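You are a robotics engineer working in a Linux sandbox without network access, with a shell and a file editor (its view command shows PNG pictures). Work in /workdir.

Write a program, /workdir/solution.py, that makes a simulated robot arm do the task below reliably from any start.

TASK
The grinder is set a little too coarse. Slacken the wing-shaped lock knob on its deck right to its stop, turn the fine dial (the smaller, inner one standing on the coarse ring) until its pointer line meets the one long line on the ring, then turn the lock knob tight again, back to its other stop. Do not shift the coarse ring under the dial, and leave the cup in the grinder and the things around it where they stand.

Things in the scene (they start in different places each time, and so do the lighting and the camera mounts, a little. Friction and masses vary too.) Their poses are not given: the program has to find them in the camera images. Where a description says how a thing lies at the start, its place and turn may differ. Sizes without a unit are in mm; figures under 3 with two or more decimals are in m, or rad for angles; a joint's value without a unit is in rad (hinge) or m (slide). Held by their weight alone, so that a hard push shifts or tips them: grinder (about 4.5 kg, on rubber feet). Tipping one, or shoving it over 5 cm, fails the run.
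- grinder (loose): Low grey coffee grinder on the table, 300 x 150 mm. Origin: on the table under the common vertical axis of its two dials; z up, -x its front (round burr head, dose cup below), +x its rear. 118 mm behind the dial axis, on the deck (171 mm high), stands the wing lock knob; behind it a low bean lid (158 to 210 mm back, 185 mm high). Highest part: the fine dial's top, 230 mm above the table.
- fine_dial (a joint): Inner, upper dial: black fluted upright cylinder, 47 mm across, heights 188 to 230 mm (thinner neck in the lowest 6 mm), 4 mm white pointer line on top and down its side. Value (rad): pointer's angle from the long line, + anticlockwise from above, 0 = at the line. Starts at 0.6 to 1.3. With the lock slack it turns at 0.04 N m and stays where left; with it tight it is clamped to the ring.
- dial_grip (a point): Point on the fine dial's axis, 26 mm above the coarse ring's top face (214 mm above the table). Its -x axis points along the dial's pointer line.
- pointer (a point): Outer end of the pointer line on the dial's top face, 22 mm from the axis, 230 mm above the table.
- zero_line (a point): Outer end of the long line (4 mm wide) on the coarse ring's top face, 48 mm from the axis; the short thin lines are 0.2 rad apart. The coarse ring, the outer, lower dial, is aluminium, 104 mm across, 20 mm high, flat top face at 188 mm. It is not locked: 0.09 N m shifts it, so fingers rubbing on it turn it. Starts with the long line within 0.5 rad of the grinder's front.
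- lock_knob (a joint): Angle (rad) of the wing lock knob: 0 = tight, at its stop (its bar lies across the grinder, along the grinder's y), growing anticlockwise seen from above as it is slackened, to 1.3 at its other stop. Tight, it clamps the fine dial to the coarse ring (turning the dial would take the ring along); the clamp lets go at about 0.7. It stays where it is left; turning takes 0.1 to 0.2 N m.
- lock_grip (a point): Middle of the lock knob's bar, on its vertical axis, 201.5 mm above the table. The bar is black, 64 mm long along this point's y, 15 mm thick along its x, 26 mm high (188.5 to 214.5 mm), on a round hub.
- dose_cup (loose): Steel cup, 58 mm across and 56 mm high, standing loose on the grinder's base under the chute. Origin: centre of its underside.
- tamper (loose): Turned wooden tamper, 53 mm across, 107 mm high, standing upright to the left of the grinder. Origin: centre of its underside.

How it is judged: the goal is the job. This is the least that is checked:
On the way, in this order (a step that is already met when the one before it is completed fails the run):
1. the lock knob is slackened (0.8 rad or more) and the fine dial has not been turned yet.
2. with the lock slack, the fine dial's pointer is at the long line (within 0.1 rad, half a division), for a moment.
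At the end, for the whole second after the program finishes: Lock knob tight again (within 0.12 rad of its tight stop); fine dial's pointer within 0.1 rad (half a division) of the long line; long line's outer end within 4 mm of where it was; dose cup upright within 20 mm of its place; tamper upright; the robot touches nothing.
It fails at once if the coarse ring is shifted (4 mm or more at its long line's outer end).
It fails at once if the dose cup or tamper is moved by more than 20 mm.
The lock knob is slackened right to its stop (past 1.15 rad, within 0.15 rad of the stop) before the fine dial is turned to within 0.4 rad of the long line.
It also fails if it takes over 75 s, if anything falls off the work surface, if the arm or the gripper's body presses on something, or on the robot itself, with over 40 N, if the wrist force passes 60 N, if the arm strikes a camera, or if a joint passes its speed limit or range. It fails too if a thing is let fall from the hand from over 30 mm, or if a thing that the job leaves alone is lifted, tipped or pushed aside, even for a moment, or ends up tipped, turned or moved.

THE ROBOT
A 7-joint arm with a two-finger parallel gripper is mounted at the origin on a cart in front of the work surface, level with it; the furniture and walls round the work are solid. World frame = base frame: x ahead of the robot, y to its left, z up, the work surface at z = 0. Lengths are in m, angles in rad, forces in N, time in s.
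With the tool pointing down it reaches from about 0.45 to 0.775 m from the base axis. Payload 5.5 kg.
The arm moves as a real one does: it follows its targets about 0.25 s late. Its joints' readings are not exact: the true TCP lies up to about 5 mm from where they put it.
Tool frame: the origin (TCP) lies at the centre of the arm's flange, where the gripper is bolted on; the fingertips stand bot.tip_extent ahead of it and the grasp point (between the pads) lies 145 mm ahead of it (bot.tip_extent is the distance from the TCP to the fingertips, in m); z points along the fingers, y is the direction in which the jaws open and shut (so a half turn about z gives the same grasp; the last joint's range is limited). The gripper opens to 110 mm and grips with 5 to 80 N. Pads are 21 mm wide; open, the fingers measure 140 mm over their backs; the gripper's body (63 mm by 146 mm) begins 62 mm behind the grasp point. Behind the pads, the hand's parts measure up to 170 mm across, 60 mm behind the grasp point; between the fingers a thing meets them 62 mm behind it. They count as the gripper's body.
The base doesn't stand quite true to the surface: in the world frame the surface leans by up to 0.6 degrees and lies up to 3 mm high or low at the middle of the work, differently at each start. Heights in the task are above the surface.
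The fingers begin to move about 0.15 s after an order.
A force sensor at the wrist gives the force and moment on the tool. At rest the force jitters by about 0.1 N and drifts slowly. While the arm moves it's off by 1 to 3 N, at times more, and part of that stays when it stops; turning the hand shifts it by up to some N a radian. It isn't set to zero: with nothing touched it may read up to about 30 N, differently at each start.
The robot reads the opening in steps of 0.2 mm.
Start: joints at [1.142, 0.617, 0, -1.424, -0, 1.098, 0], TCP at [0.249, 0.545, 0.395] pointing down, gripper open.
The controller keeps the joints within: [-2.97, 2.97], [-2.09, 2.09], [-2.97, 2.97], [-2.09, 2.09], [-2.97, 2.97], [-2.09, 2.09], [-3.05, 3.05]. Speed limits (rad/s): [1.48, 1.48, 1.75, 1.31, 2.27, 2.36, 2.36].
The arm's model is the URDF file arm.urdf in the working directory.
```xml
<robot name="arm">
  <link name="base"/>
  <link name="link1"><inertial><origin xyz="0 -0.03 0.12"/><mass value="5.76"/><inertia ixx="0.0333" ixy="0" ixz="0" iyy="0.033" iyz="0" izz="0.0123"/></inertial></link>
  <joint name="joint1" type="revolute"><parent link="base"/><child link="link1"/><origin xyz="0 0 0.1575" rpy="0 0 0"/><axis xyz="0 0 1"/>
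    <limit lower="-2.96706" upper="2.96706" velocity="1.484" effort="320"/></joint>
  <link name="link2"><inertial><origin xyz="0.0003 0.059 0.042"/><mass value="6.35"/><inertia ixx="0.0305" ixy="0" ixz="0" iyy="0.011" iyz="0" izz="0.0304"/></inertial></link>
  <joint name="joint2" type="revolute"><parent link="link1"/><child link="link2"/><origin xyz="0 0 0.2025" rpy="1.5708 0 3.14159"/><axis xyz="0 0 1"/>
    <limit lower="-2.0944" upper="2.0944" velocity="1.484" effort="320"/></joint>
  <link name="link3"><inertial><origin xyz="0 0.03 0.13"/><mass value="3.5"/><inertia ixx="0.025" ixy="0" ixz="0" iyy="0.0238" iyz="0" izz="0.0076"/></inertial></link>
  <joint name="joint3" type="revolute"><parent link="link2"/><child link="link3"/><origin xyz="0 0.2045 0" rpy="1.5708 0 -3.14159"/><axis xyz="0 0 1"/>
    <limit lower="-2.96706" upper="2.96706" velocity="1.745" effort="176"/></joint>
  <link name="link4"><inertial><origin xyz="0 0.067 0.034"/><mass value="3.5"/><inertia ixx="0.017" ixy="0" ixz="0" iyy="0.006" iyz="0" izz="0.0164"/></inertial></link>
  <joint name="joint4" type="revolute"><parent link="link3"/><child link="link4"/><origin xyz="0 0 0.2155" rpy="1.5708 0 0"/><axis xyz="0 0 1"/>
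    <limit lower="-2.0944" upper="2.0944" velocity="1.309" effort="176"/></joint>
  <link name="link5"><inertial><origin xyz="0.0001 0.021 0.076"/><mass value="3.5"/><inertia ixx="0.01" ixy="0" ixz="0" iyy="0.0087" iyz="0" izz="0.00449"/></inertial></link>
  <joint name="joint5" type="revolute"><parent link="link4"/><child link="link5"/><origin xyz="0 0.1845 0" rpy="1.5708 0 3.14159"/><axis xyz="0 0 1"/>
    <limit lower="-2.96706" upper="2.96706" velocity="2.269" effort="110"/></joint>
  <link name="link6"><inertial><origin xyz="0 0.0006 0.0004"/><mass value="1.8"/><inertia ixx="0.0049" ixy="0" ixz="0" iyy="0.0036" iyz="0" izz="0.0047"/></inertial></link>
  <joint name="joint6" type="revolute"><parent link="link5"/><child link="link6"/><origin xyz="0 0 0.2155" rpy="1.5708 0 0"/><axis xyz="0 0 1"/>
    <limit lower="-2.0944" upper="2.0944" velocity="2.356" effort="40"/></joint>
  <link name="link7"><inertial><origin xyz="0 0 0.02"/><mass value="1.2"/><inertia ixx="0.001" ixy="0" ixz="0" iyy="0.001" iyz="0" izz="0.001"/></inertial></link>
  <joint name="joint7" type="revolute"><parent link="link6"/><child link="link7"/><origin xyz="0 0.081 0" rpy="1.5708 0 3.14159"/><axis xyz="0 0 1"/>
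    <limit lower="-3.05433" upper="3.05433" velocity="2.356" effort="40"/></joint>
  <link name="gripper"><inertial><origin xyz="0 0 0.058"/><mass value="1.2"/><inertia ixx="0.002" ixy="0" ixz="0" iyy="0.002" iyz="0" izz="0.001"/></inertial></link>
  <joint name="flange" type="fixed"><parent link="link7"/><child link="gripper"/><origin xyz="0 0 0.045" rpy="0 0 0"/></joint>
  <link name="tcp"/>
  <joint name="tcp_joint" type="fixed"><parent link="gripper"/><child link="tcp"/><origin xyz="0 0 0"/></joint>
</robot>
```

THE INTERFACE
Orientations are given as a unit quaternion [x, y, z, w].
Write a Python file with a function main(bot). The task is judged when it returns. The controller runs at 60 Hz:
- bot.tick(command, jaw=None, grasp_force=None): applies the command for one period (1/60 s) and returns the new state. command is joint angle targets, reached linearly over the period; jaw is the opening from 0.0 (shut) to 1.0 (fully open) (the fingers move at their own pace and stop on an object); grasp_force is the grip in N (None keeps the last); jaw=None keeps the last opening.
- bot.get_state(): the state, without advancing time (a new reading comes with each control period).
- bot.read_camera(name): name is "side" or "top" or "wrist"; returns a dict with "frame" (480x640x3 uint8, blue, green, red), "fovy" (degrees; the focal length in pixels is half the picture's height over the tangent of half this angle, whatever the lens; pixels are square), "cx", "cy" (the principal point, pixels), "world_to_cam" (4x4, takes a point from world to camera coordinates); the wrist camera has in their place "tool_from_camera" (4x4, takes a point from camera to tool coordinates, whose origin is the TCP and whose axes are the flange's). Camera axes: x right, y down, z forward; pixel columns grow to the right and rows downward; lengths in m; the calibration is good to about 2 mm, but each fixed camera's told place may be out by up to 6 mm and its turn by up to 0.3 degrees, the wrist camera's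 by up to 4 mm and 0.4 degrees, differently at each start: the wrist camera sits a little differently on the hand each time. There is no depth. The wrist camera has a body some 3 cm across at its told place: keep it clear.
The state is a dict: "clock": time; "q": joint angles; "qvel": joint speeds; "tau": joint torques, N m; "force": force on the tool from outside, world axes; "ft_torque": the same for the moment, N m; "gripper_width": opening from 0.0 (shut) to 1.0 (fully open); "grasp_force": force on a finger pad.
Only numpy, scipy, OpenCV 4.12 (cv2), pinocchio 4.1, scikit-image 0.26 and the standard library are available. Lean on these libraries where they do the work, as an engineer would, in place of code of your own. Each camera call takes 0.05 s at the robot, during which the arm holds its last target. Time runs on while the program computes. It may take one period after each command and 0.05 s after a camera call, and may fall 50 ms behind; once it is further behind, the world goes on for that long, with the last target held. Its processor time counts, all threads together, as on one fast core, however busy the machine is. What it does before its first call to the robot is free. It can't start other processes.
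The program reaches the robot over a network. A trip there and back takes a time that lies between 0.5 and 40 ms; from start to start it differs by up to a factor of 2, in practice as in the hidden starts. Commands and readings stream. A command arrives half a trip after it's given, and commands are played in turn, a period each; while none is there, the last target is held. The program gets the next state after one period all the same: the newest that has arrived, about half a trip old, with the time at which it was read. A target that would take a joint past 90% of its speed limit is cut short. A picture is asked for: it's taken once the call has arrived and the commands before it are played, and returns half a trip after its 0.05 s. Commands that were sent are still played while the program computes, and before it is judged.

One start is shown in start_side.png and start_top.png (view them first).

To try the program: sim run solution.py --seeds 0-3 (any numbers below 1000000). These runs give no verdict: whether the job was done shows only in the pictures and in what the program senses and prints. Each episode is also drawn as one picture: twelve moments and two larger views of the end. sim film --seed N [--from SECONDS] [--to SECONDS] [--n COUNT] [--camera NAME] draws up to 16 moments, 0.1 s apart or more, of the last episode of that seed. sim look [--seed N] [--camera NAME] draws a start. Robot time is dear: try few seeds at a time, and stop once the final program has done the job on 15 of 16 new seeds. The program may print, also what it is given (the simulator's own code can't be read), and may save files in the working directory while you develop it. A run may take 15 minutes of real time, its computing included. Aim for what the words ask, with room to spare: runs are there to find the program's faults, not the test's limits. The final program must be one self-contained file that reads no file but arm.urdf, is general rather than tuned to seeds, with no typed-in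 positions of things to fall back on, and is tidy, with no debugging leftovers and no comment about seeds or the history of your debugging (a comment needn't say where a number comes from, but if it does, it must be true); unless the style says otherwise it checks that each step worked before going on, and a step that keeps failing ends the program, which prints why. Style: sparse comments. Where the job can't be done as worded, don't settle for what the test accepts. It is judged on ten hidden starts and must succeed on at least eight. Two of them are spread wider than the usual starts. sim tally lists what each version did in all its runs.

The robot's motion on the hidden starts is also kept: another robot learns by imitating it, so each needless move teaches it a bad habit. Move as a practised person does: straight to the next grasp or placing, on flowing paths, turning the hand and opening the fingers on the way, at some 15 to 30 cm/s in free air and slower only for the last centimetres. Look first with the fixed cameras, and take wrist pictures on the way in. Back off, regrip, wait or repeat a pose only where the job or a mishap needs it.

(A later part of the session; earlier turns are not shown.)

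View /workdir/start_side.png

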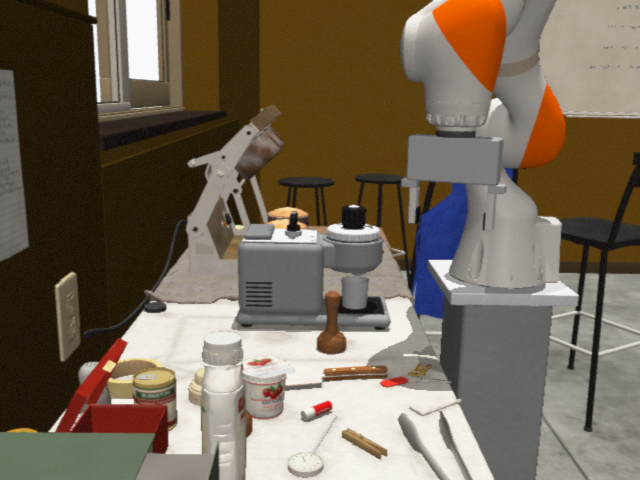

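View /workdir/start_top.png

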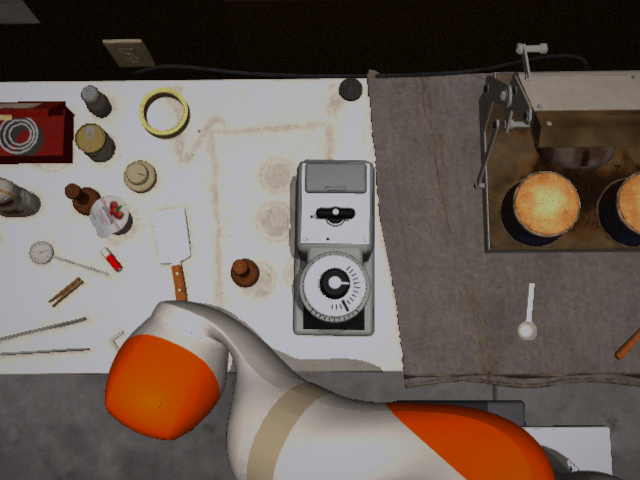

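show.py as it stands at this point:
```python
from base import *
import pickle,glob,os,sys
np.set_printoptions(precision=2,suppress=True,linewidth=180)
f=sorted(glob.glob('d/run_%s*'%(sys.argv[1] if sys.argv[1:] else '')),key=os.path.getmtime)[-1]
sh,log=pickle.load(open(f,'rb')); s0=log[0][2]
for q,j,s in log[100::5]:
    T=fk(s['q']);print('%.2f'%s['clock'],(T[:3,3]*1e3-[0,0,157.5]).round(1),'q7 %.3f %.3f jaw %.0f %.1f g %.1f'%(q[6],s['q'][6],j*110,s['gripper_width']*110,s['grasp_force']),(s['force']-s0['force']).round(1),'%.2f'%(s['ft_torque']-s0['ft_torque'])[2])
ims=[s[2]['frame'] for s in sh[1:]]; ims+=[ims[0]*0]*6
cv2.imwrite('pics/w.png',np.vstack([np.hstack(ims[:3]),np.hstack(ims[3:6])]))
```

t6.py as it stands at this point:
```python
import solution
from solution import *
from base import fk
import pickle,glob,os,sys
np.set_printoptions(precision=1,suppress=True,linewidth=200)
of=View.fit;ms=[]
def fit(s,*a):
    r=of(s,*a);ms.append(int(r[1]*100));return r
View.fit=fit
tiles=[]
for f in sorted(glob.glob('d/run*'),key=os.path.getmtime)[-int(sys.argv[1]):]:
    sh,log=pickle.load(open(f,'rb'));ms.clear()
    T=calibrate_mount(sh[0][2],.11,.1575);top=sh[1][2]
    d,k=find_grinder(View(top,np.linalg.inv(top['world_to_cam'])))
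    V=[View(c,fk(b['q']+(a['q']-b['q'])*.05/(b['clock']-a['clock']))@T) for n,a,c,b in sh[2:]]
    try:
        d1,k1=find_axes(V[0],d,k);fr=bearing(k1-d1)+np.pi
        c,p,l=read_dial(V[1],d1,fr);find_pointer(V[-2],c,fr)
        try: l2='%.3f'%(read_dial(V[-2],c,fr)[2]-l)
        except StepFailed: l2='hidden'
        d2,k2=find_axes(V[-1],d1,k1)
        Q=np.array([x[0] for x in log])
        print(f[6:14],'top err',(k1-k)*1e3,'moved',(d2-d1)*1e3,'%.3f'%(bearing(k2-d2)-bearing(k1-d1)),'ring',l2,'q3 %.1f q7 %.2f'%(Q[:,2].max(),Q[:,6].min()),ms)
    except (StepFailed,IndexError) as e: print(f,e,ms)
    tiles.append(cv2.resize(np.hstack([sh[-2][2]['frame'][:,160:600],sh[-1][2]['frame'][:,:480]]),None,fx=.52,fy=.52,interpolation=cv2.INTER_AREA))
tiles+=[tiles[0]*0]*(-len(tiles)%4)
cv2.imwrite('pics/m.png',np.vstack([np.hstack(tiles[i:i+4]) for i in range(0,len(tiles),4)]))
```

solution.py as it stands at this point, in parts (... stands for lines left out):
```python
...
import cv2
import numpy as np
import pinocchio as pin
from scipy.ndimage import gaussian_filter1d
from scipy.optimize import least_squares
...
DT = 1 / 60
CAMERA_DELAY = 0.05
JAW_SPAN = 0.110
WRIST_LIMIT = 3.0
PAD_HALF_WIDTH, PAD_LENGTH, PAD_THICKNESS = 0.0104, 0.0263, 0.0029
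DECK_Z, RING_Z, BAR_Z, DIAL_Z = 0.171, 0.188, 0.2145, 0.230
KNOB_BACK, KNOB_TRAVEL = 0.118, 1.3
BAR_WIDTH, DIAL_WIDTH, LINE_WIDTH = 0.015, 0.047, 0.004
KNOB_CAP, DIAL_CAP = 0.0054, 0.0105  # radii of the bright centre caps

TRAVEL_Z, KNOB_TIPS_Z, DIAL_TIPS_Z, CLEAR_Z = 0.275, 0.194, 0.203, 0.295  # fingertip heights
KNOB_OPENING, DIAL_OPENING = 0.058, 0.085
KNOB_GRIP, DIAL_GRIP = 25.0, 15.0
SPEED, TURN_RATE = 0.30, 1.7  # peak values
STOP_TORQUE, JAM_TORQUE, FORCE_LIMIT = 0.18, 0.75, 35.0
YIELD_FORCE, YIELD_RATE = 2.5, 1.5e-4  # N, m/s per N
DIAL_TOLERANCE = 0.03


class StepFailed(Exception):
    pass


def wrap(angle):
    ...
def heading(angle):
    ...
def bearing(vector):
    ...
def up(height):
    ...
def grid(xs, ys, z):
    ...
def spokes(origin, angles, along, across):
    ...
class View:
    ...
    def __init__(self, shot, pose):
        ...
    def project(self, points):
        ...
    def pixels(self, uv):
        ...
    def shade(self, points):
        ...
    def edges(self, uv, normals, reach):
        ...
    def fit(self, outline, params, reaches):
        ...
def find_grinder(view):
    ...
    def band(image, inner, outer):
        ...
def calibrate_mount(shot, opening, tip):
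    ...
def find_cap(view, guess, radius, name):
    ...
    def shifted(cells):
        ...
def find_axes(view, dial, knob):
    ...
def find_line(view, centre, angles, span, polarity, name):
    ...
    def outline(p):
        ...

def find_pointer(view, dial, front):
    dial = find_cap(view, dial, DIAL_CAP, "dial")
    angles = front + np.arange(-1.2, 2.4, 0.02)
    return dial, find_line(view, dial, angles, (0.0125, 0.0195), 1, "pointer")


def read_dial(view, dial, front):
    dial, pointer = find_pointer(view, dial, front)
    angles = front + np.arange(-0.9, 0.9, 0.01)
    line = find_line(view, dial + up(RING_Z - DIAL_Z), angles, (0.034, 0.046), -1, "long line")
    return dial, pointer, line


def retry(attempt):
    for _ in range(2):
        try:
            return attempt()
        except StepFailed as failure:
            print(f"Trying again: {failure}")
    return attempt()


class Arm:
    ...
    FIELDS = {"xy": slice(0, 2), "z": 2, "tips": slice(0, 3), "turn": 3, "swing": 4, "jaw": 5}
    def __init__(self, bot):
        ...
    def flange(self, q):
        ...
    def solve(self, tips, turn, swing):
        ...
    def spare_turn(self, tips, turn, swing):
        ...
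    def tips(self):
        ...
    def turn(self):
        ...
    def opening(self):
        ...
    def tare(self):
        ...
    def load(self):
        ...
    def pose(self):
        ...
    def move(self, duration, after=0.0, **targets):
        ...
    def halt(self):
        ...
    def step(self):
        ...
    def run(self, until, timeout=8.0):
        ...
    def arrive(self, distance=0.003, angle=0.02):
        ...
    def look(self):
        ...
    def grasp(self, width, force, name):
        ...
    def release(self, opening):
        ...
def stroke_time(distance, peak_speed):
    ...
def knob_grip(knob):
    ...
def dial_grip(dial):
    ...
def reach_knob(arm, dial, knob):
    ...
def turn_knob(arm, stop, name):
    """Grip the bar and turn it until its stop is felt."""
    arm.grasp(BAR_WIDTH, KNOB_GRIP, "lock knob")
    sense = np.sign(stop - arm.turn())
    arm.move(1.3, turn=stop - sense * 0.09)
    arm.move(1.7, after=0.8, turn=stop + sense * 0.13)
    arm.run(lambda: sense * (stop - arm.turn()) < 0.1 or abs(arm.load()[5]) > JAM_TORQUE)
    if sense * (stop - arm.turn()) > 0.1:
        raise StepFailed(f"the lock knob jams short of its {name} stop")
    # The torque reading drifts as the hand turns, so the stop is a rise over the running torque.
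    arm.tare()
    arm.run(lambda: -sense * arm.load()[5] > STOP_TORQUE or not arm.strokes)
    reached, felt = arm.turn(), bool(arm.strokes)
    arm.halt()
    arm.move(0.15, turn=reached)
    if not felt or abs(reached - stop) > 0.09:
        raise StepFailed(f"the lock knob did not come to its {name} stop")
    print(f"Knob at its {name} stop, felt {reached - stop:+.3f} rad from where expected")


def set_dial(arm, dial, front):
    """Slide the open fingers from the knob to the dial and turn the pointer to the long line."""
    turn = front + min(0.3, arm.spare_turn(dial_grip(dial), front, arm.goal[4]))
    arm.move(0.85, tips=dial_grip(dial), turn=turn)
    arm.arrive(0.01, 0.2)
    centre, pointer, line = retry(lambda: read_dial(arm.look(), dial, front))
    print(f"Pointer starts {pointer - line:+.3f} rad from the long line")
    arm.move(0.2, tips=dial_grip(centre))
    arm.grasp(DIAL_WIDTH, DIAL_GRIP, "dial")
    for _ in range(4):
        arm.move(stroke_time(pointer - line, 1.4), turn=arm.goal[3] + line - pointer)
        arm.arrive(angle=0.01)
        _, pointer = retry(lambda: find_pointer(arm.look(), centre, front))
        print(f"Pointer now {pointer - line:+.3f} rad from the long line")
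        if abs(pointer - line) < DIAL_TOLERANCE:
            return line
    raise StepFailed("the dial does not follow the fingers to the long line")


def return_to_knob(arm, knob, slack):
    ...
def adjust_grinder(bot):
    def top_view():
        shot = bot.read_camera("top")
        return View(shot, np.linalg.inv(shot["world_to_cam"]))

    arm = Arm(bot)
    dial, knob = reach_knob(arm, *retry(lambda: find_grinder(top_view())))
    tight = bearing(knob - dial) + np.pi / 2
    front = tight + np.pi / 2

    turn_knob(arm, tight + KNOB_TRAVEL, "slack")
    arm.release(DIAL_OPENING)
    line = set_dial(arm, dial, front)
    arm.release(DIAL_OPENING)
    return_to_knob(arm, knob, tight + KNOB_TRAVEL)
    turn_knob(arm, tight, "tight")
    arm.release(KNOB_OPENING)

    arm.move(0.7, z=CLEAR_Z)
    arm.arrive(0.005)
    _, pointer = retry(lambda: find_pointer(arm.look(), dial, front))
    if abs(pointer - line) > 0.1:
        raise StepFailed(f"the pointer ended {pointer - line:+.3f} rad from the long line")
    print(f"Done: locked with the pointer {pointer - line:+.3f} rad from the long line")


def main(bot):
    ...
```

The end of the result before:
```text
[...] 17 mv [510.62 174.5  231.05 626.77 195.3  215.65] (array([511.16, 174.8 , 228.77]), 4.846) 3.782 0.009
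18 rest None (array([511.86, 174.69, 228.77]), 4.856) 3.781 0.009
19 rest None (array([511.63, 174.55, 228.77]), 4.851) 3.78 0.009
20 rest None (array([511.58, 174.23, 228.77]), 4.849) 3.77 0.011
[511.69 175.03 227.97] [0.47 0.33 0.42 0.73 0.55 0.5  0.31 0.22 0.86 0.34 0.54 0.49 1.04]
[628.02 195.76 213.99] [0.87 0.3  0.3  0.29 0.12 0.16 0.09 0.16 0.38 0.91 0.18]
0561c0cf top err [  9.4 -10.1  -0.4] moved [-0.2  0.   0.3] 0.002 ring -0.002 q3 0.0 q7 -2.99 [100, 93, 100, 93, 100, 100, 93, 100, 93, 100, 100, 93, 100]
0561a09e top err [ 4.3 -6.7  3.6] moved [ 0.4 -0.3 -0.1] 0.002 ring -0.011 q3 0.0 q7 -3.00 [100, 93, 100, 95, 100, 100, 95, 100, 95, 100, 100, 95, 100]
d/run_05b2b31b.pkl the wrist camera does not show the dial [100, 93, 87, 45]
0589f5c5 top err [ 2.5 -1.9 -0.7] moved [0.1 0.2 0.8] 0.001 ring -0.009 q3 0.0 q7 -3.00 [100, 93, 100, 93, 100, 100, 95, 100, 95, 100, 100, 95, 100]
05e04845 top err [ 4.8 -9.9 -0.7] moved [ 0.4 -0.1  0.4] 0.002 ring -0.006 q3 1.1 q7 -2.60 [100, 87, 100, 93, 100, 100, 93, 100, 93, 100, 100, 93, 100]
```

```bash
cd /workdir; python - <<'E'
s=open('solution.py').read()
def r(a,b):
    global s
    assert s.count(a)==1,a
    s=s.replace(a,b)
r('''def retry(attempt):
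    for _ in range(2):''','''def pointer_error(view, dial, front, line):
    """The pointer's angle from the long line. Checks the ring too, where the line is in view."""
    dial, pointer = find_pointer(view, dial, front)
    if abs(wrap(bearing(view.eye - dial) - line)) < 0.8:
        seen = find_long_line(view, dial, line, 0.2)
        if abs(seen - line) > RING_TOLERANCE:
            raise StepFailed(f"the coarse ring has shifted by {seen - line:+.3f} rad")
        print(f"Long line seen {seen - line:+.3f} rad from where it was")
    return pointer - line


def retry(attempt):
    for _ in range(4):''')
r('''def read_dial(view, dial, front):
    dial, pointer = find_pointer(view, dial, front)
    angles = front + np.arange(-0.9, 0.9, 0.01)
    line = find_line(view, dial + up(RING_Z - DIAL_Z), angles, (0.034, 0.046), -1, "long line")
    return dial, pointer, line
''','''def find_long_line(view, dial, guess, spread):
    angles = guess + np.arange(-spread, spread, 0.01)
    return find_line(view, dial + up(RING_Z - DIAL_Z), angles, (0.034, 0.046), -1, "long line")


def read_dial(view, dial, front):
    dial, pointer = find_pointer(view, dial, front)
    line = find_long_line(view, dial, front, 0.9)
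    return dial, line, pointer - line
''')
r("DIAL_TOLERANCE = 0.03","DIAL_TOLERANCE, RING_TOLERANCE = 0.03, 0.07")
r("centre, pointer, line = retry","centre, line, error = retry")
r("stroke_time(pointer - line, 1.4), turn=arm.goal[3] + line - pointer","stroke_time(error, 1.4), turn=arm.goal[3] - error")
r("_, pointer = retry(lambda: find_pointer(arm.look(), centre, front))","error = retry(lambda: pointer_error(arm.look(), centre, front, line))")
r("_, pointer = retry(lambda: find_pointer(arm.look(), dial, front))","error = retry(lambda: pointer_error(arm.look(), dial, front, line))")
s=s.replace("{pointer - line:","{error:").replace("abs(pointer - line)","abs(error)")
open('solution.py','w').write(s)
E
sim run solution.py --seeds 100-103
```

```text
seed 100: ran (14.98 s)
  peaks (forces smoothed over 0.04 s; joint_speed as a share of its limit): {'wrist_N': 13.13, 'joint_speed': 0.57}
  printed:
    Knob at its slack stop, felt +0.010 rad from where expected
    Pointer starts +0.948 rad from the long line
    Pointer now +0.002 rad from the long line
    Knob at its tight stop, felt -0.006 rad from where expected
    Done: locked with the pointer +0.000 rad from the long line
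seed 101: ran (5.99 s)
  peaks (forces smoothed over 0.04 s; joint_speed as a share of its limit): {'wrist_N': 6.42, 'joint_speed': 0.57}
  printed:
    Stopped: the lock knob jams short of its slack stop
seed 102: ran (15.9 s)
  peaks (forces smoothed over 0.04 s; joint_speed as a share of its limit): {'wrist_N': 6.28, 'joint_speed': 0.57}
  printed:
    Knob at its slack stop, felt +0.010 rad from where expected
    Pointer starts +0.709 rad from the long line
    Long line seen -0.005 rad from where it was
    Pointer now +0.008 rad from the long line
    Knob at its tight stop, felt -0.006 rad from where expected
    Done: locked with the pointer +0.008 rad from the long line
seed 103: ran (14.49 s)
  peaks (forces smoothed over 0.04 s; joint_speed as a share of its limit): {'wrist_N': 6.4, 'joint_speed': 0.58}
  printed:
    Knob at its slack stop, felt +0.017 rad from where expected
    Pointer starts +0.630 rad from the long line
    Long line seen -0.006 rad from where it was
    Pointer now +0.009 rad from the long line
    Knob at its tight stop, felt +0.000 rad from where expected
    Done: locked with the pointer -0.005 rad from the long line
seed 100 drawn, picture: /workdir/pics/film_29_100.png
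seed 101 drawn, picture: /workdir/pics/film_29_101.png
seed 102 drawn, picture: /workdir/pics/film_29_102.png
seed 103 drawn, picture: /workdir/pics/film_29_103.png
4 run
```

```bash
cd /workdir; cat solution.py wrap.txt > dev.py; sim run dev.py --seeds 101; python show.py | tail -32; python -c "
import pickle,glob,os,numpy as np
sh,log=pickle.load(open(sorted(glob.glob('d/run*'),key=os.path.getmtime)[-1],'rb'))
for q,j,s in log[-14:]: print(s['q'][6].round(3),s['ft_torque'].round(2),s['force'].round(1),s['tau'][6].round(2))"
```

View /workdir/pics/w.png

```text
seed 101: ran (5.99 s)
  peaks (forces smoothed over 0.04 s; joint_speed as a share of its limit): {'wrist_N': 6.42, 'joint_speed': 0.57}
  printed:
    Stopped: the lock knob jams short of its slack stop
    05c36335
seed 101 drawn, picture: /workdir/pics/film_30_101.png
1 run
1.99 [568.9 416.9 274.2] q7 -1.550 -1.453 jaw 58 60.2 g 0.0 [0.7 0.1 2.6] -0.48
2.08 [578.2 412.8 271.8] q7 -1.548 -1.494 jaw 58 58.8 g 0.0 [1.1 0.2 0.2] -0.50
2.24 [587.7 408.6 261.3] q7 -1.546 -1.534 jaw 58 57.9 g 0.0 [-0.8 -0.7  0.4] -0.53
2.33 [589.4 407.8 255.3] q7 -1.542 -1.540 jaw 58 57.9 g 0.0 [ 0.  -1.  -0.9] -0.52
2.41 [590.4 407.4 249.9] q7 -1.536 -1.543 jaw 58 57.9 g 0.0 [-1.1 -0.   0.8] -0.53
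2.49 [591.2 407.1 242.8] q7 -1.531 -1.543 jaw 58 57.9 g 0.0 [-0.6 -0.2 -0.4] -0.53
2.58 [592.2 406.8 234.3] q7 -1.526 -1.540 jaw 58 57.9 g 0.0 [ 0.5 -0.5  0.8] -0.55
2.66 [593.5 406.3 225.2] q7 -1.524 -1.536 jaw 58 57.9 g 0.0 [-0.5 -1.3 -0.2] -0.52
2.74 [594.7 405.9 216.3] q7 -1.523 -1.532 jaw 58 57.9 g 0.0 [-0.1  0.2  0. ] -0.52
2.83 [595.6 405.5 208.3] q7 -1.523 -1.528 jaw 58 57.9 g 0.0 [-0.8 -0.2  0. ] -0.53
2.91 [596.2 405.3 202. ] q7 -1.523 -1.526 jaw 58 57.9 g 0.0 [-0.2 -0.9 -0.5] -0.52
2.99 [596.4 405.1 197.8] q7 -1.523 -1.524 jaw 58 57.9 g 0.0 [-0.4 -0.  -0.2] -0.53
3.08 [596.6 405.1 195.4] q7 -1.523 -1.523 jaw 55 57.9 g 0.0 [-0.5 -0.2 -0.5] -0.52
3.16 [596.6 405.1 194.2] q7 -1.523 -1.523 jaw 40 57.9 g 0.0 [-0.1 -0.  -0.6] -0.51
3.24 [596.7 405.1 193.6] q7 -1.523 -1.523 jaw 21 57.5 g 0.0 [-0.4 -0.2  0.2] -0.51
3.33 [596.7 405.  193.3] q7 -1.523 -1.523 jaw 6 49.5 g 0.0 [-0.2 -0.1 -0.3] -0.52
3.41 [596.7 405.  193.1] q7 -1.523 -1.523 jaw 3 33.3 g 0.0 [-0.1 -0.3 -0.1] -0.51
3.49 [596.7 405.  193.1] q7 -1.523 -1.523 jaw 3 15.8 g 0.0 [ 0.  -0.3 -0. ] -0.51
3.58 [596.6 405.  193. ] q7 -1.532 -1.523 jaw 3 14.9 g 25.0 [-3.5 -2.9  2.1] -0.42
3.66 [596.6 405.  193. ] q7 -1.567 -1.523 jaw 3 14.9 g 25.0 [-3.6 -2.9  2.2] -0.42
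3.74 [596.6 405.  193. ] q7 -1.625 -1.528 jaw 3 14.9 g 25.0 [-3.9 -2.7  2.6] -0.62
3.83 [596.6 405.  193. ] q7 -1.703 -1.545 jaw 3 14.9 g 25.0 [-3.4 -2.7  2.6] -0.64
3.91 [596.6 405.  193. ] q7 -1.796 -1.580 jaw 3 14.9 g 25.0 [-3.2 -2.3  2.7] -0.68
3.99 [596.6 405.  193. ] q7 -1.900 -1.634 jaw 3 14.9 g 25.0 [-2.7 -1.3  1.3] -0.72
4.08 [596.6 405.  193. ] q7 -2.012 -1.705 jaw 3 14.9 g 25.0 [-2.6 -0.4  0.8] -0.78
4.16 [596.6 405.  193. ] q7 -2.127 -1.790 jaw 3 14.9 g 24.9 [ 0.  -2.3  0.9] -0.85
4.24 [596.6 405.  193. ] q7 -2.243 -1.888 jaw 3 14.9 g 24.9 [-0.5 -0.5  1. ] -0.91
4.33 [596.7 405.1 193. ] q7 -2.355 -1.994 jaw 3 14.9 g 24.9 [0.9 1.7 0.2] -1.00
4.41 [596.7 405.1 193. ] q7 -2.461 -2.104 jaw 3 14.9 g 25.0 [1.5 1.7 0.6] -1.07
4.49 [596.7 405.1 193. ] q7 -2.559 -2.216 jaw 3 14.9 g 25.0 [ 1.5  2.3 -1.7] -1.15
4.58 [596.7 405.1 193. ] q7 -2.644 -2.325 jaw 3 14.9 g 25.0 [ 1.6  3.3 -0.5] -1.22
4.66 [596.7 405.1 193. ] q7 -2.712 -2.429 jaw 3 14.9 g 25.1 [ 3.1  4.3 -0.9] -1.28
-2.149 [ 0.38 -0.16 -0.41] [  8.6 -11.1  -4.3] -0.1
-2.171 [ 0.46 -0.23 -0.44] [ 10.1 -11.5  -4.8] -0.08
-2.193 [ 0.43 -0.23 -0.45] [  9.6 -11.7  -4.4] -0.04
-2.216 [ 0.43 -0.24 -0.46] [  9.3 -10.8  -5.1] -0.01
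-2.238 [ 0.41 -0.26 -0.48] [ 9.1 -9.2 -3.5] 0.01
-2.26 [ 0.5  -0.28 -0.5 ] [ 8.8 -9.4 -3.8] 0.04
-2.282 [ 0.47 -0.3  -0.51] [ 9.2 -9.8 -3.7] 0.09
-2.303 [ 0.46 -0.32 -0.53] [ 9.8 -9.5 -4.4] 0.12
-2.325 [ 0.46 -0.33 -0.53] [ 9.4 -9.8 -3.9] 0.15
-2.346 [ 0.53 -0.36 -0.55] [ 9.9 -9.3 -4.2] 0.18
-2.367 [ 0.5  -0.36 -0.57] [10.8 -9.8 -4.3] 0.22
-2.388 [ 0.49 -0.39 -0.56] [10.5 -9.9 -3.7] 0.24
-2.409 [ 0.48 -0.4  -0.59] [10.4 -9.8 -3.8] 0.3
-2.429 [ 0.49 -0.41 -0.59] [10.9 -8.8 -4.3] 0.33
```

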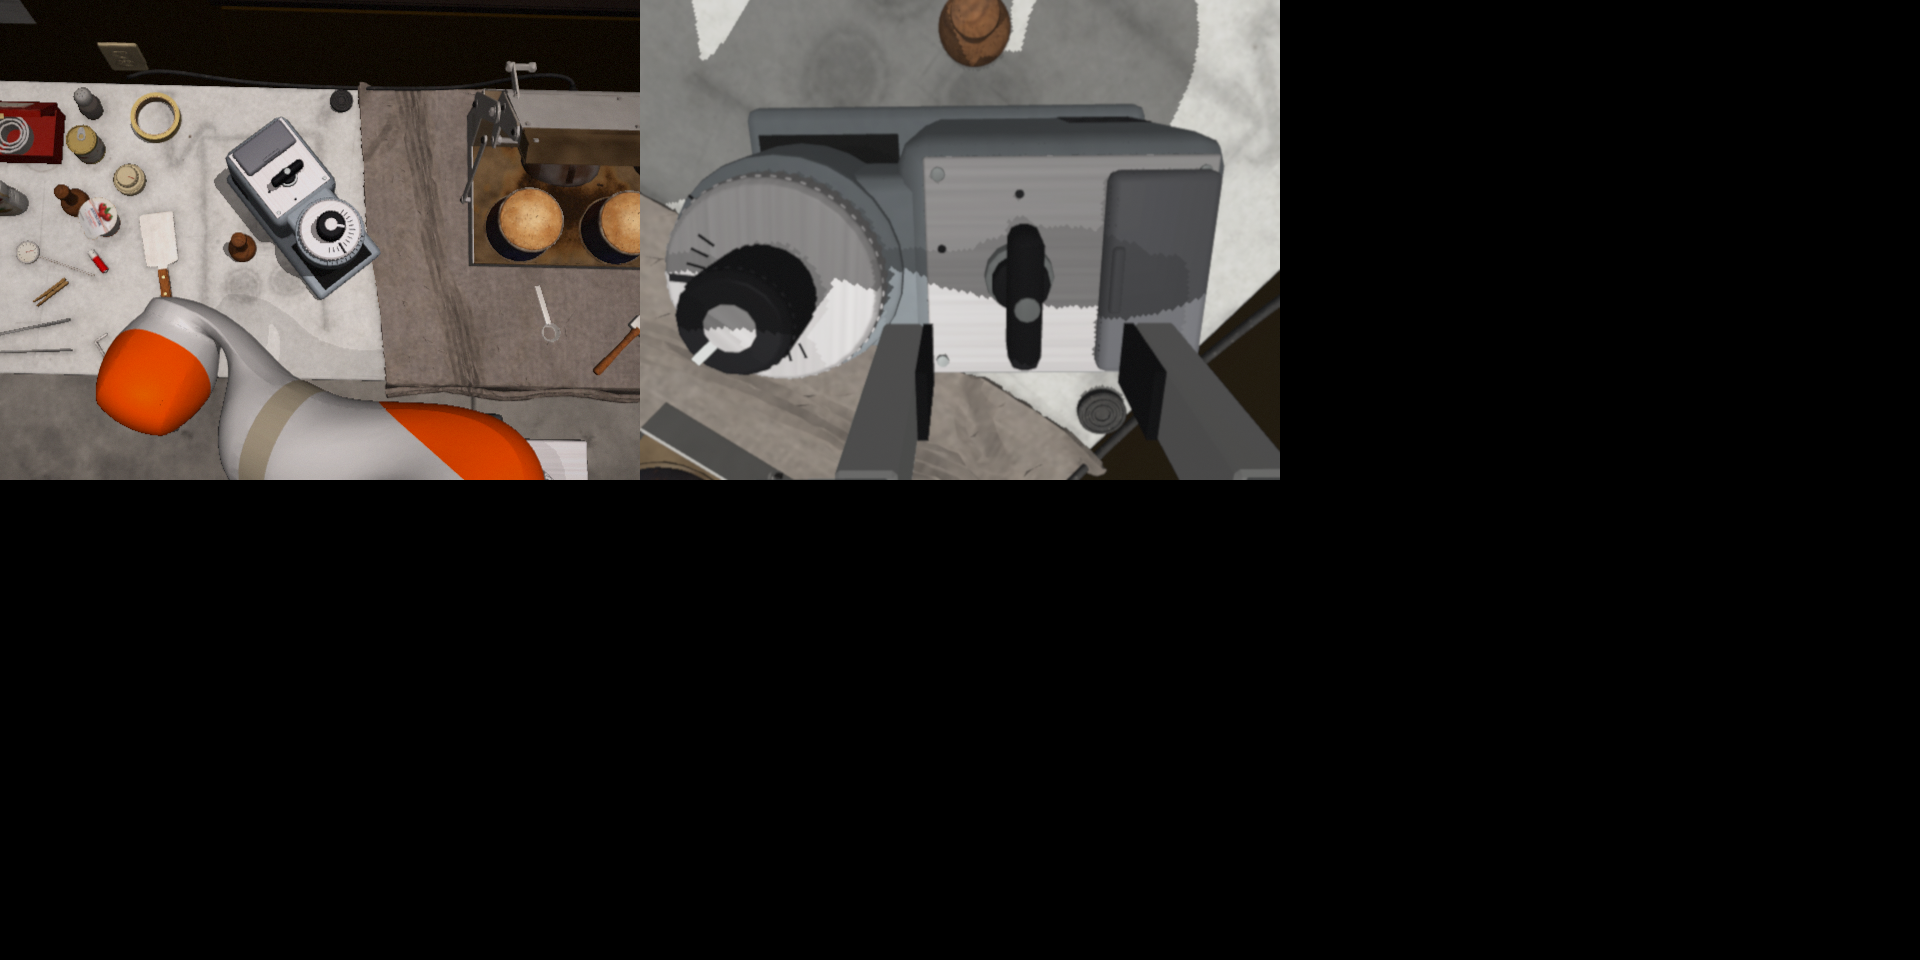

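```bash
cd /workdir; python - <<'E'
s=open('solution.py').read()
a=s.index("    arm.run(lambda: sense * (stop - arm.turn()) < 0.1"); b=s.index("    reached, felt =")
s=s[:a]+'''    turns, torques = [], []

    def blocked():
        # The torque reading drifts as the hand turns, so only a sharp rise means a stop.
        turns.append(sense * arm.turn())
        torques.append(-sense * arm.load()[5])
        running = np.interp(turns[-1] - STOP_WINDOW, np.maximum.accumulate(turns), torques)
        return turns[-1] - turns[0] > 3 * STOP_WINDOW and torques[-1] - running > STOP_TORQUE

    arm.run(lambda: blocked() or not arm.strokes)
'''+s[b:]
s=s.replace("STOP_TORQUE, JAM_TORQUE, FORCE_LIMIT = 0.18, 0.75, 35.0","STOP_TORQUE, STOP_WINDOW = 0.2, 0.05  # a rise in N m, within this many rad\nFORCE_LIMIT = 35.0")
open('solution.py','w').write(s)
E
sim run solution.py --seeds 101; sim run solution.py --seeds 200-203
```

```text
seed 101: ran (15.07 s)
  peaks (forces smoothed over 0.04 s; joint_speed as a share of its limit): {'wrist_N': 6.39, 'joint_speed': 0.61}
  printed:
    Knob at its slack stop, felt +0.015 rad from where expected
    Pointer starts +0.829 rad from the long line
    Long line seen -0.006 rad from where it was
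    Pointer now +0.004 rad from the long line
    Knob at its tight stop, felt -0.008 rad from where expected
    Done: locked with the pointer -0.004 rad from the long line
seed 101 drawn, picture: /workdir/pics/film_31_101.png
1 run
seed 200: ran (15.17 s)
  peaks (forces smoothed over 0.04 s; joint_speed as a share of its limit): {'wrist_N': 6.33, 'joint_speed': 0.57}
  printed:
    Knob at its slack stop, felt +0.012 rad from where expected
    Pointer starts +0.901 rad from the long line
    Long line seen -0.012 rad from where it was
    Pointer now +0.007 rad from the long line
    Knob at its tight stop, felt -0.011 rad from where expected
    Done: locked with the pointer -0.010 rad from the long line
seed 201: ran (15.26 s)
  peaks (forces smoothed over 0.04 s; joint_speed as a share of its limit): {'wrist_N': 8.42, 'joint_speed': 0.57}
  printed:
    Knob at its slack stop, felt +0.022 rad from where expected
    Pointer starts +0.750 rad from the long line
    Long line seen -0.008 rad from where it was
    Pointer now +0.009 rad from the long line
    Knob at its tight stop, felt +0.002 rad from where expected
    Done: locked with the pointer -0.009 rad from the long line
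seed 202: ran (15.0 s)
  peaks (forces smoothed over 0.04 s; joint_speed as a share of its limit): {'wrist_N': 8.45, 'joint_speed': 0.62}
  printed:
    Knob at its slack stop, felt +0.012 rad from where expected
    Pointer starts +0.910 rad from the long line
    Long line seen -0.008 rad from where it was
    Pointer now +0.006 rad from the long line
    Knob at its tight stop, felt -0.005 rad from where expected
    Done: locked with the pointer -0.002 rad from the long line
seed 203: ran (15.57 s)
  peaks (forces smoothed over 0.04 s; joint_speed as a share of its limit): {'wrist_N': 9.37, 'joint_speed': 0.57}
  printed:
    Knob at its slack stop, felt +0.013 rad from where expected
    Pointer starts +0.608 rad from the long line
    Long line seen -0.009 rad from where it was
    Pointer now +0.004 rad from the long line
    Knob at its tight stop, felt -0.007 rad from where expected
    Done: locked with the pointer -0.011 rad from the long line
seed 200 drawn, picture: /workdir/pics/film_35_200.png
seed 201 drawn, picture: /workdir/pics/film_35_201.png
seed 202 drawn, picture: /workdir/pics/film_35_202.png
seed 203 drawn, picture: /workdir/pics/film_35_203.png
4 run
```

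View /workdir/pics/film_35_202.png

```bash
cd /workdir; sim run solution.py --seeds 204-209 | grep -v -e printed: -e drawn | sed 's/(forces.*limit)//'
```

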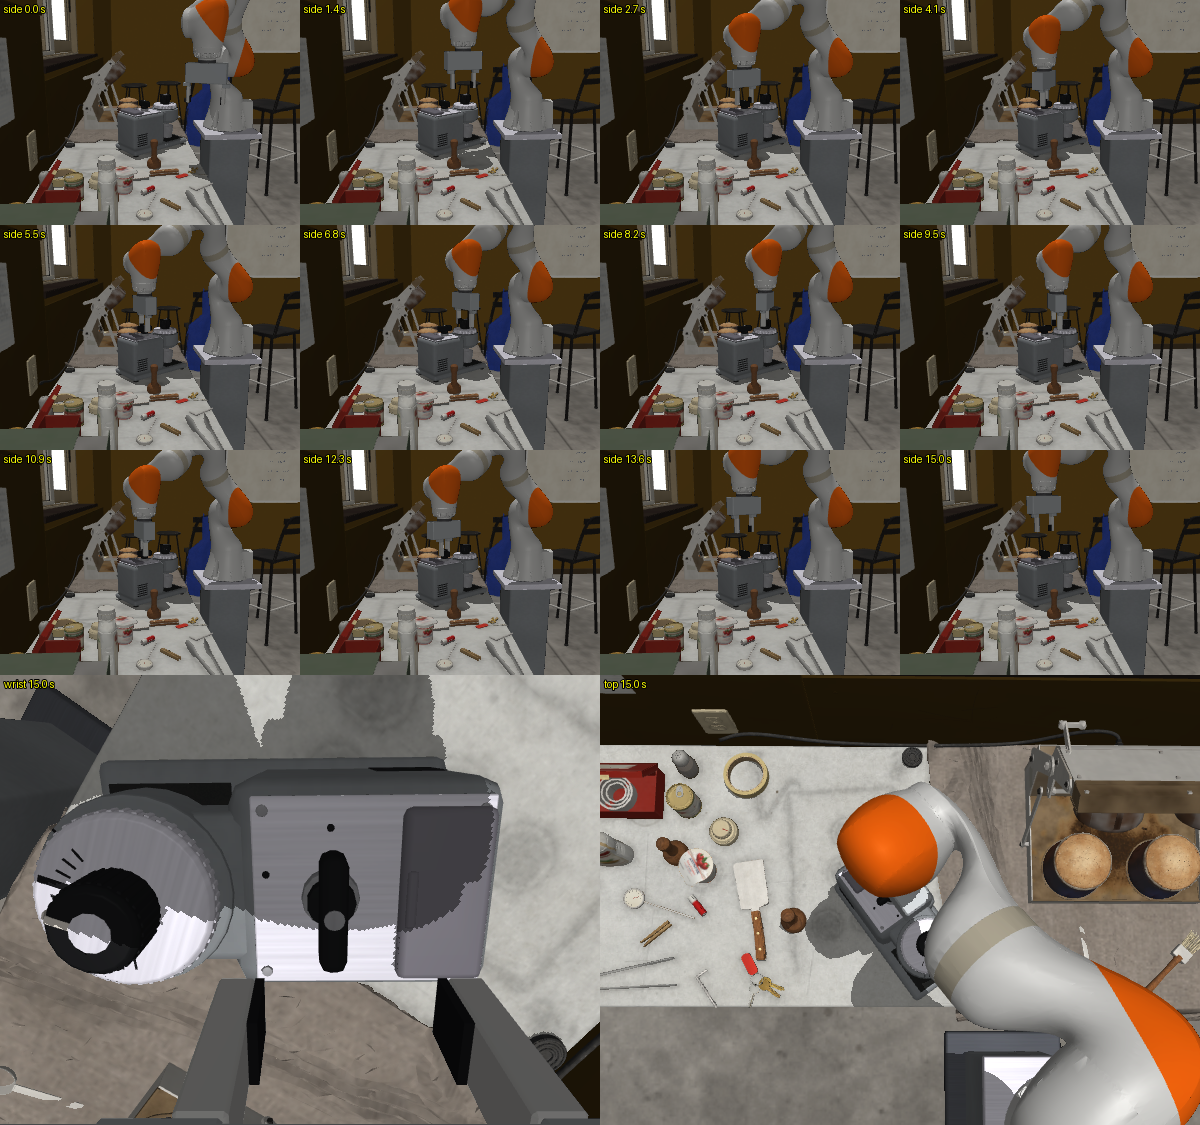

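```text
seed 204: ran (15.09 s)
  peaks : {'wrist_N': 4.36, 'joint_speed': 0.57}
    Knob at its slack stop, felt +0.012 rad from where expected
    Pointer starts +0.717 rad from the long line
    Long line seen -0.004 rad from where it was
    Pointer now +0.009 rad from the long line
    Knob at its tight stop, felt -0.008 rad from where expected
    Done: locked with the pointer -0.001 rad from the long line
seed 205: ran (15.4 s)
  peaks : {'wrist_N': 9.39, 'joint_speed': 0.57}
    Knob at its slack stop, felt +0.017 rad from where expected
    Pointer starts +0.772 rad from the long line
    Long line seen -0.012 rad from where it was
    Pointer now +0.004 rad from the long line
    Knob at its tight stop, felt -0.003 rad from where expected
    Done: locked with the pointer -0.009 rad from the long line
seed 206: ran (15.54 s)
  peaks : {'wrist_N': 7.87, 'joint_speed': 0.57}
    Knob at its slack stop, felt +0.013 rad from where expected
    Pointer starts +0.980 rad from the long line
    Long line seen -0.012 rad from where it was
    Pointer now -0.000 rad from the long line
    Knob at its tight stop, felt -0.006 rad from where expected
    Done: locked with the pointer -0.002 rad from the long line
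seed 207: ran (15.4 s)
  peaks : {'wrist_N': 6.79, 'joint_speed': 0.63}
    Knob at its slack stop, felt +0.008 rad from where expected
    Pointer starts +1.099 rad from the long line
    Long line seen -0.007 rad from where it was
    Pointer now +0.008 rad from the long line
    Knob at its tight stop, felt -0.008 rad from where expected
    Done: locked with the pointer -0.003 rad from the long line
seed 208: ran (14.73 s)
  peaks : {'wrist_N': 6.23, 'joint_speed': 0.57}
    Knob at its slack stop, felt +0.015 rad from where expected
    Pointer starts +0.743 rad from the long line
    Long line seen -0.006 rad from where it was
    Pointer now +0.006 rad from the long line
    Knob at its tight stop, felt -0.005 rad from where expected
    Done: locked with the pointer +0.003 rad from the long line
seed 209: ran (14.71 s)
  peaks : {'wrist_N': 8.12, 'joint_speed': 0.57}
    Knob at its slack stop, felt +0.007 rad from where expected
    Pointer starts +0.667 rad from the long line
    Long line seen -0.007 rad from where it was
    Pointer now +0.008 rad from the long line
    Knob at its tight stop, felt -0.010 rad from where expected
    Done: locked with the pointer +0.002 rad from the long line
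6 run
```

```bash
cd /workdir; sim run solution.py --seeds 210-215 | grep -v -e printed: -e drawn | sed 's/(forces.*limit)//'; python -c "
import cv2,glob,numpy as np
t=[cv2.resize(cv2.imread(glob.glob(f'pics/film_*_{s}.png')[0])[675:,:600],(450,338),interpolation=cv2.INTER_AREA) for s in range(200,216)]
cv2.imwrite('pics/m.png',np.vstack([np.hstack(t[i:i+4]) for i in range(0,16,4)]))"; sim tally; sed -n '/^def stroke_time/,$p' solution.py
```

View /workdir/pics/m.png

```text
seed 210: ran (15.31 s)
  peaks : {'wrist_N': 7.29, 'joint_speed': 0.57}
    Knob at its slack stop, felt +0.008 rad from where expected
    Pointer starts +0.859 rad from the long line
    Long line seen -0.011 rad from where it was
    Pointer now +0.007 rad from the long line
    Knob at its tight stop, felt -0.012 rad from where expected
    Done: locked with the pointer -0.002 rad from the long line
seed 211: ran (15.42 s)
  peaks : {'wrist_N': 9.2, 'joint_speed': 0.67}
    Knob at its slack stop, felt +0.013 rad from where expected
    Pointer starts +1.263 rad from the long line
    Pointer now -0.001 rad from the long line
    Knob at its tight stop, felt -0.003 rad from where expected
    Done: locked with the pointer -0.001 rad from the long line
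seed 212: ran (15.62 s)
  peaks : {'wrist_N': 11.66, 'joint_speed': 0.64}
    Knob at its slack stop, felt +0.015 rad from where expected
    Pointer starts +1.136 rad from the long line
    Long line seen -0.014 rad from where it was
    Pointer now -0.000 rad from the long line
    Knob at its tight stop, felt -0.005 rad from where expected
    Done: locked with the pointer +0.006 rad from the long line
seed 213: ran (15.2 s)
  peaks : {'wrist_N': 5.19, 'joint_speed': 0.57}
    Knob at its slack stop, felt +0.015 rad from where expected
    Pointer starts +0.803 rad from the long line
    Long line seen -0.008 rad from where it was
    Pointer now +0.009 rad from the long line
    Knob at its tight stop, felt -0.005 rad from where expected
    Done: locked with the pointer -0.006 rad from the long line
seed 214: ran (14.77 s)
  peaks : {'wrist_N': 11.54, 'joint_speed': 0.59}
    Knob at its slack stop, felt +0.020 rad from where expected
    Pointer starts +0.821 rad from the long line
    Long line seen -0.010 rad from where it was
    Pointer now +0.007 rad from the long line
    Knob at its tight stop, felt +0.000 rad from where expected
    Done: locked with the pointer -0.007 rad from the long line
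seed 215: ran (14.57 s)
  peaks : {'wrist_N': 6.23, 'joint_speed': 0.57}
    Knob at its slack stop, felt +0.007 rad from where expected
    Pointer starts +0.602 rad from the long line
    Pointer now +0.006 rad from the long line
    Knob at its tight stop, felt -0.010 rad from where expected
    Done: locked with the pointer +0.005 rad from the long line
6 run
version 1, cap.py: 2 runs, on seeds 0-1; peak wrist force 0 N, highest fall 0 mm, largest shift of a thing to be left alone 0 mm
version 2, cap.py: 14 runs, on seeds 2-15; peak wrist force 0 N, highest fall 0 mm, largest shift of a thing to be left alone 0 mm
version 3, look.py: 2 runs, on seeds 1-2; peak wrist force 3 N, highest fall 0 mm, largest shift of a thing to be left alone 0 mm
version 4, dev.py: 1 runs, on seeds 1; peak wrist force 8 N, highest fall 0 mm, largest shift of a thing to be left alone 0 mm
version 5, dev.py: 4 runs, on seeds 12-15; peak wrist force 13 N, highest fall 0 mm, largest shift of a thing to be left alone 1 mm
version 6, dev.py: 1 runs, on seeds 13; peak wrist force 10 N, highest fall 0 mm, largest shift of a thing to be left alone 0 mm
version 7, dev2.py: 1 runs, on seeds 14; peak wrist force 3 N, highest fall 0 mm, largest shift of a thing to be left alone 0 mm
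version 8, solution.py: 4 runs, on seeds 100-103; peak wrist force 13 N, highest fall 0 mm, largest shift of a thing to be left alone 0 mm
version 9, dev.py: 1 runs, on seeds 101; peak wrist force 6 N, highest fall 0 mm, largest shift of a thing to be left alone 0 mm
version 10, solution.py as it stands: 17 runs, on seeds 101,200-215; peak wrist force 12 N, highest fall 0 mm, largest shift of a thing to be left alone 1 mm
def stroke_time(distance, peak_speed):
    return max(1.5 * abs(distance) / peak_speed, 0.4)


def knob_grip(knob):
    return knob + up(KNOB_TIPS_Z - BAR_Z)


def dial_grip(dial):
    return dial + up(DIAL_TIPS_Z - DIAL_Z)


def reach_knob(arm, dial, knob):
    """Arc down round the knob's bar, locating both axes with the wrist camera on the way."""
    tight = bearing(knob - dial) + np.pi / 2
    # The elbow swings aside only as far as the last joint needs to reach the slack stop.
    for swing in np.arange(0.0, 1.45, 0.1):
        if arm.spare_turn(knob_grip(knob), tight + KNOB_TRAVEL, swing) > 0.14:
            break
    else:
        raise StepFailed("the wrist cannot turn the knob through its whole travel")
    duration = stroke_time(np.linalg.norm((knob - arm.tips())[:2]), SPEED)
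    duration = max(duration, stroke_time(swing, 0.9), 1.6)
    arm.move(0.7, z=TRAVEL_Z)
    arm.move(duration, xy=knob[:2], turn=tight, swing=swing, jaw=KNOB_OPENING)
    arm.move(1.0, after=duration - 0.25, z=KNOB_TIPS_Z)
    arm.run(lambda: np.linalg.norm((knob - arm.tips())[:2]) < 0.01)
    seen_dial, seen_knob = retry(lambda: find_axes(arm.look(), dial, knob))
    arm.tare()
    arm.move(0.45, tips=knob_grip(seen_knob), turn=bearing(seen_knob - seen_dial) + np.pi / 2)
    return seen_dial, seen_knob


def turn_knob(arm, stop, name):
    """Grip the bar and turn it until its stop is felt."""
    arm.grasp(BAR_WIDTH, KNOB_GRIP, "lock knob")
    sense = np.sign(stop - arm.turn())
    arm.move(1.3, turn=stop - sense * 0.09)
    arm.move(1.7, after=0.8, turn=stop + sense * 0.13)
    turns, torques = [], []

    def blocked():
        # The torque reading drifts as the hand turns, so only a sharp rise means a stop.
        turns.append(sense * arm.turn())
        torques.append(-sense * arm.load()[5])
        running = np.interp(turns[-1] - STOP_WINDOW, np.maximum.accumulate(turns), torques)
        return turns[-1] - turns[0] > 3 * STOP_WINDOW and torques[-1] - running > STOP_TORQUE

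    arm.run(lambda: blocked() or not arm.strokes)
    reached, felt = arm.turn(), bool(arm.strokes)
    arm.halt()
    arm.move(0.15, turn=reached)
    if not felt or abs(reached - stop) > 0.09:
        raise StepFailed(f"the lock knob did not come to its {name} stop")
    print(f"Knob at its {name} stop, felt {reached - stop:+.3f} rad from where expected")


def set_dial(arm, dial, front):
    """Slide the open fingers from the knob to the dial and turn the pointer to the long line."""
    turn = front + min(0.3, arm.spare_turn(dial_grip(dial), front, arm.goal[4]))
    arm.move(0.85, tips=dial_grip(dial), turn=turn)
    arm.arrive(0.01, 0.2)
    centre, line, error = retry(lambda: read_dial(arm.look(), dial, front))
    print(f"Pointer starts {error:+.3f} rad from the long line")
    arm.move(0.2, tips=dial_grip(centre))
    arm.grasp(DIAL_WIDTH, DIAL_GRIP, "dial")
    for _ in range(4):
        arm.move(stroke_time(error, 1.4), turn=arm.goal[3] - error)
        arm.arrive(angle=0.01)
        error = retry(lambda: pointer_error(arm.look(), centre, front, line))
        print(f"Pointer now {error:+.3f} rad from the long line")
        if abs(error) < DIAL_TOLERANCE:
            return line
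    raise StepFailed("the dial does not follow the fingers to the long line")


def return_to_knob(arm, knob, slack):
    # The fingers can pass the dial only once the jaws are nearly square to the way out.
    angle = slack - arm.turn()
    duration = stroke_time(angle, TURN_RATE)
    wait = max(duration - 0.55, 0.0)
    arm.move(duration, turn=slack)
    arm.move(0.85, after=wait, tips=knob_grip(knob))
    arm.move(0.3, after=wait + 0.7, jaw=KNOB_OPENING)


def adjust_grinder(bot):
    def top_view():
        shot = bot.read_camera("top")
        return View(shot, np.linalg.inv(shot["world_to_cam"]))

    arm = Arm(bot)
    dial, knob = reach_knob(arm, *retry(lambda: find_grinder(top_view())))
    tight = bearing(knob - dial) + np.pi / 2
    front = tight + np.pi / 2

    turn_knob(arm, tight + KNOB_TRAVEL, "slack")
    arm.release(DIAL_OPENING)
    line = set_dial(arm, dial, front)
    arm.release(DIAL_OPENING)
    return_to_knob(arm, knob, tight + KNOB_TRAVEL)
    turn_knob(arm, tight, "tight")
    arm.release(KNOB_OPENING)

    arm.move(0.7, z=CLEAR_Z)
    arm.arrive(0.005)
    error = retry(lambda: pointer_error(arm.look(), dial, front, line))
    if abs(error) > 0.1:
        raise StepFailed(f"the pointer ended {error:+.3f} rad from the long line")
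    print(f"Done: locked with the pointer {error:+.3f} rad from the long line")


def main(bot):
    try:
        adjust_grinder(bot)
    except StepFailed as failure:
        print(f"Stopped: {failure}")
```

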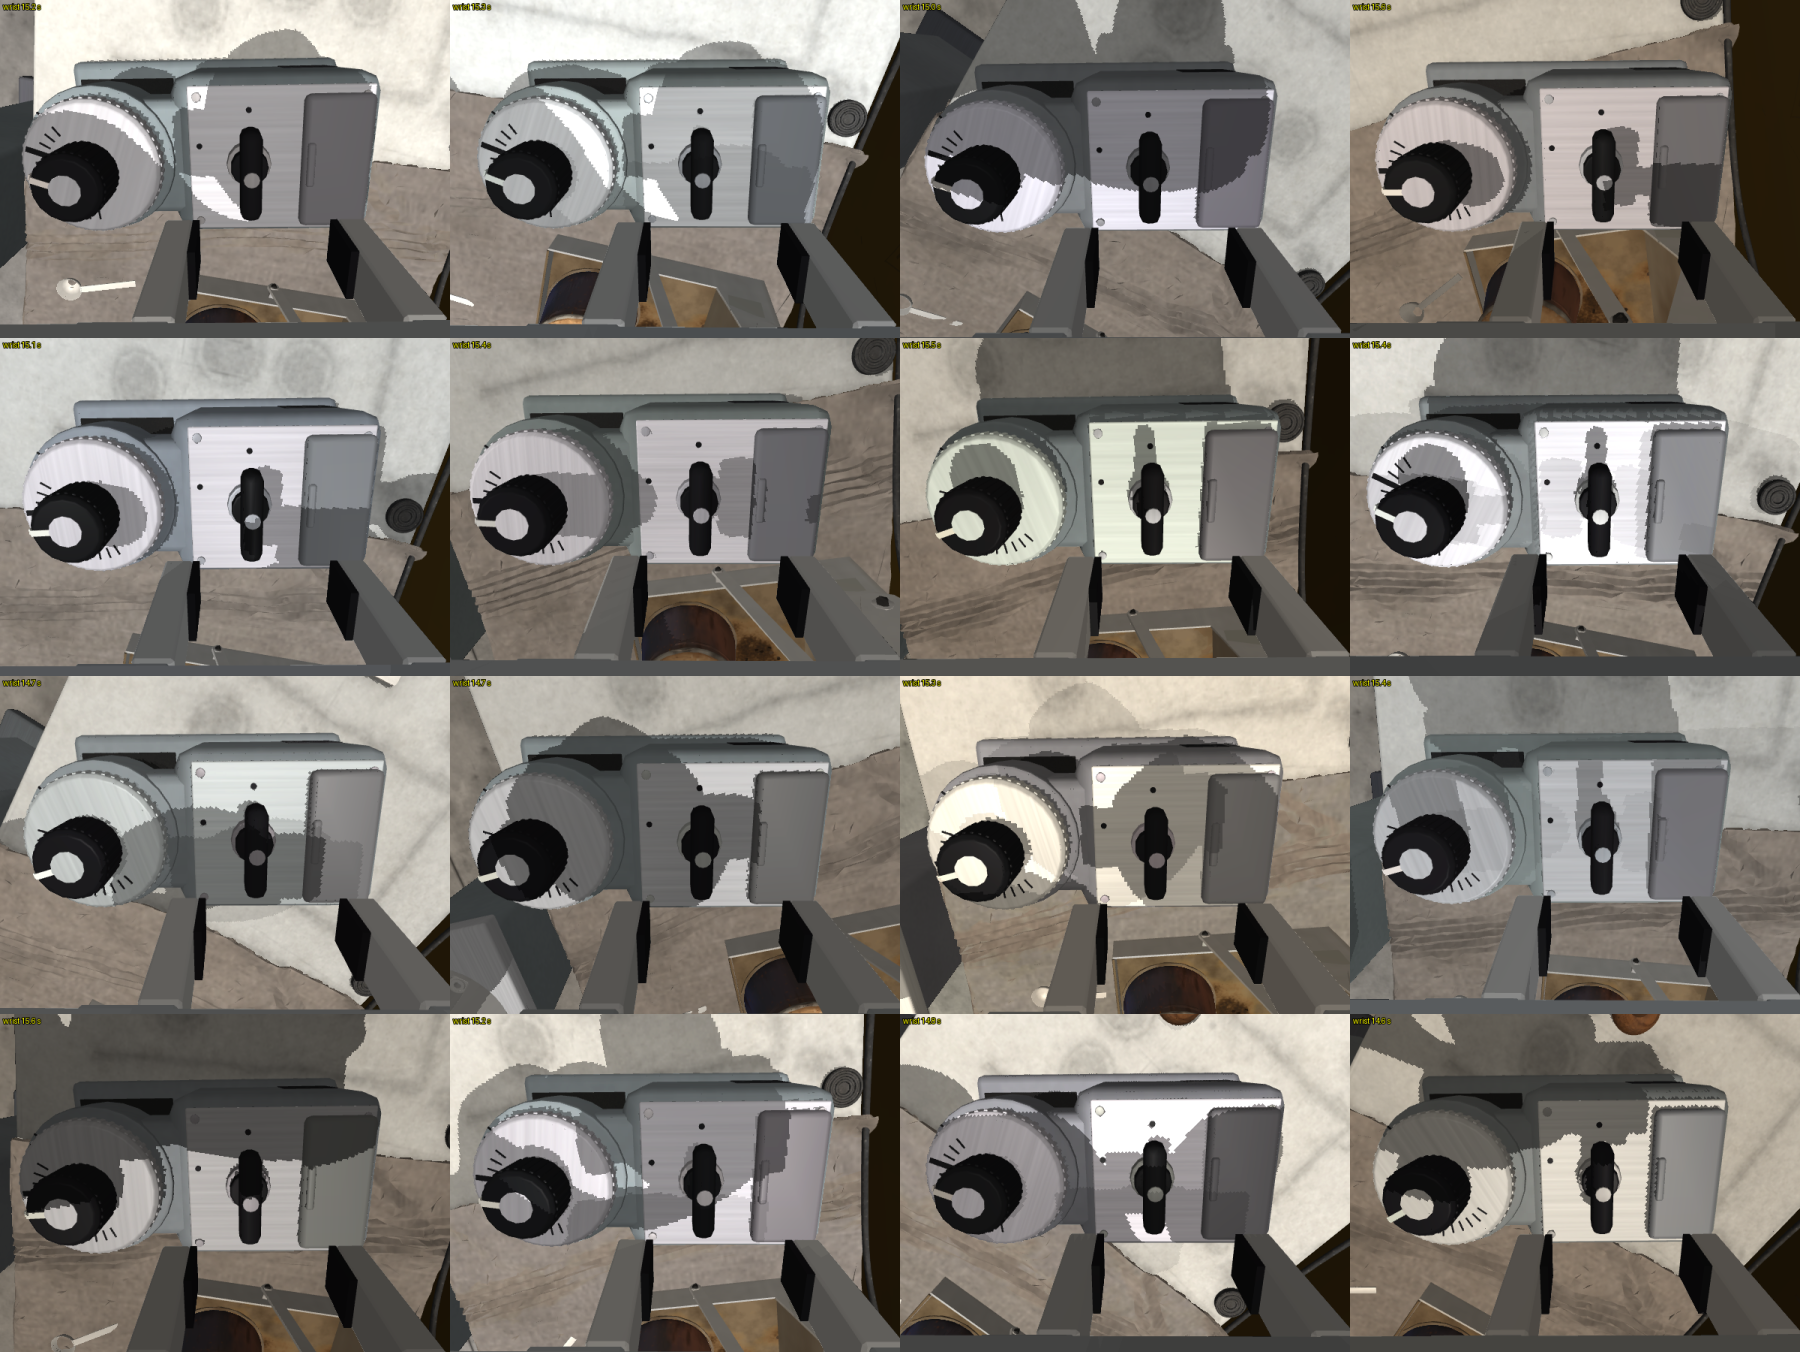

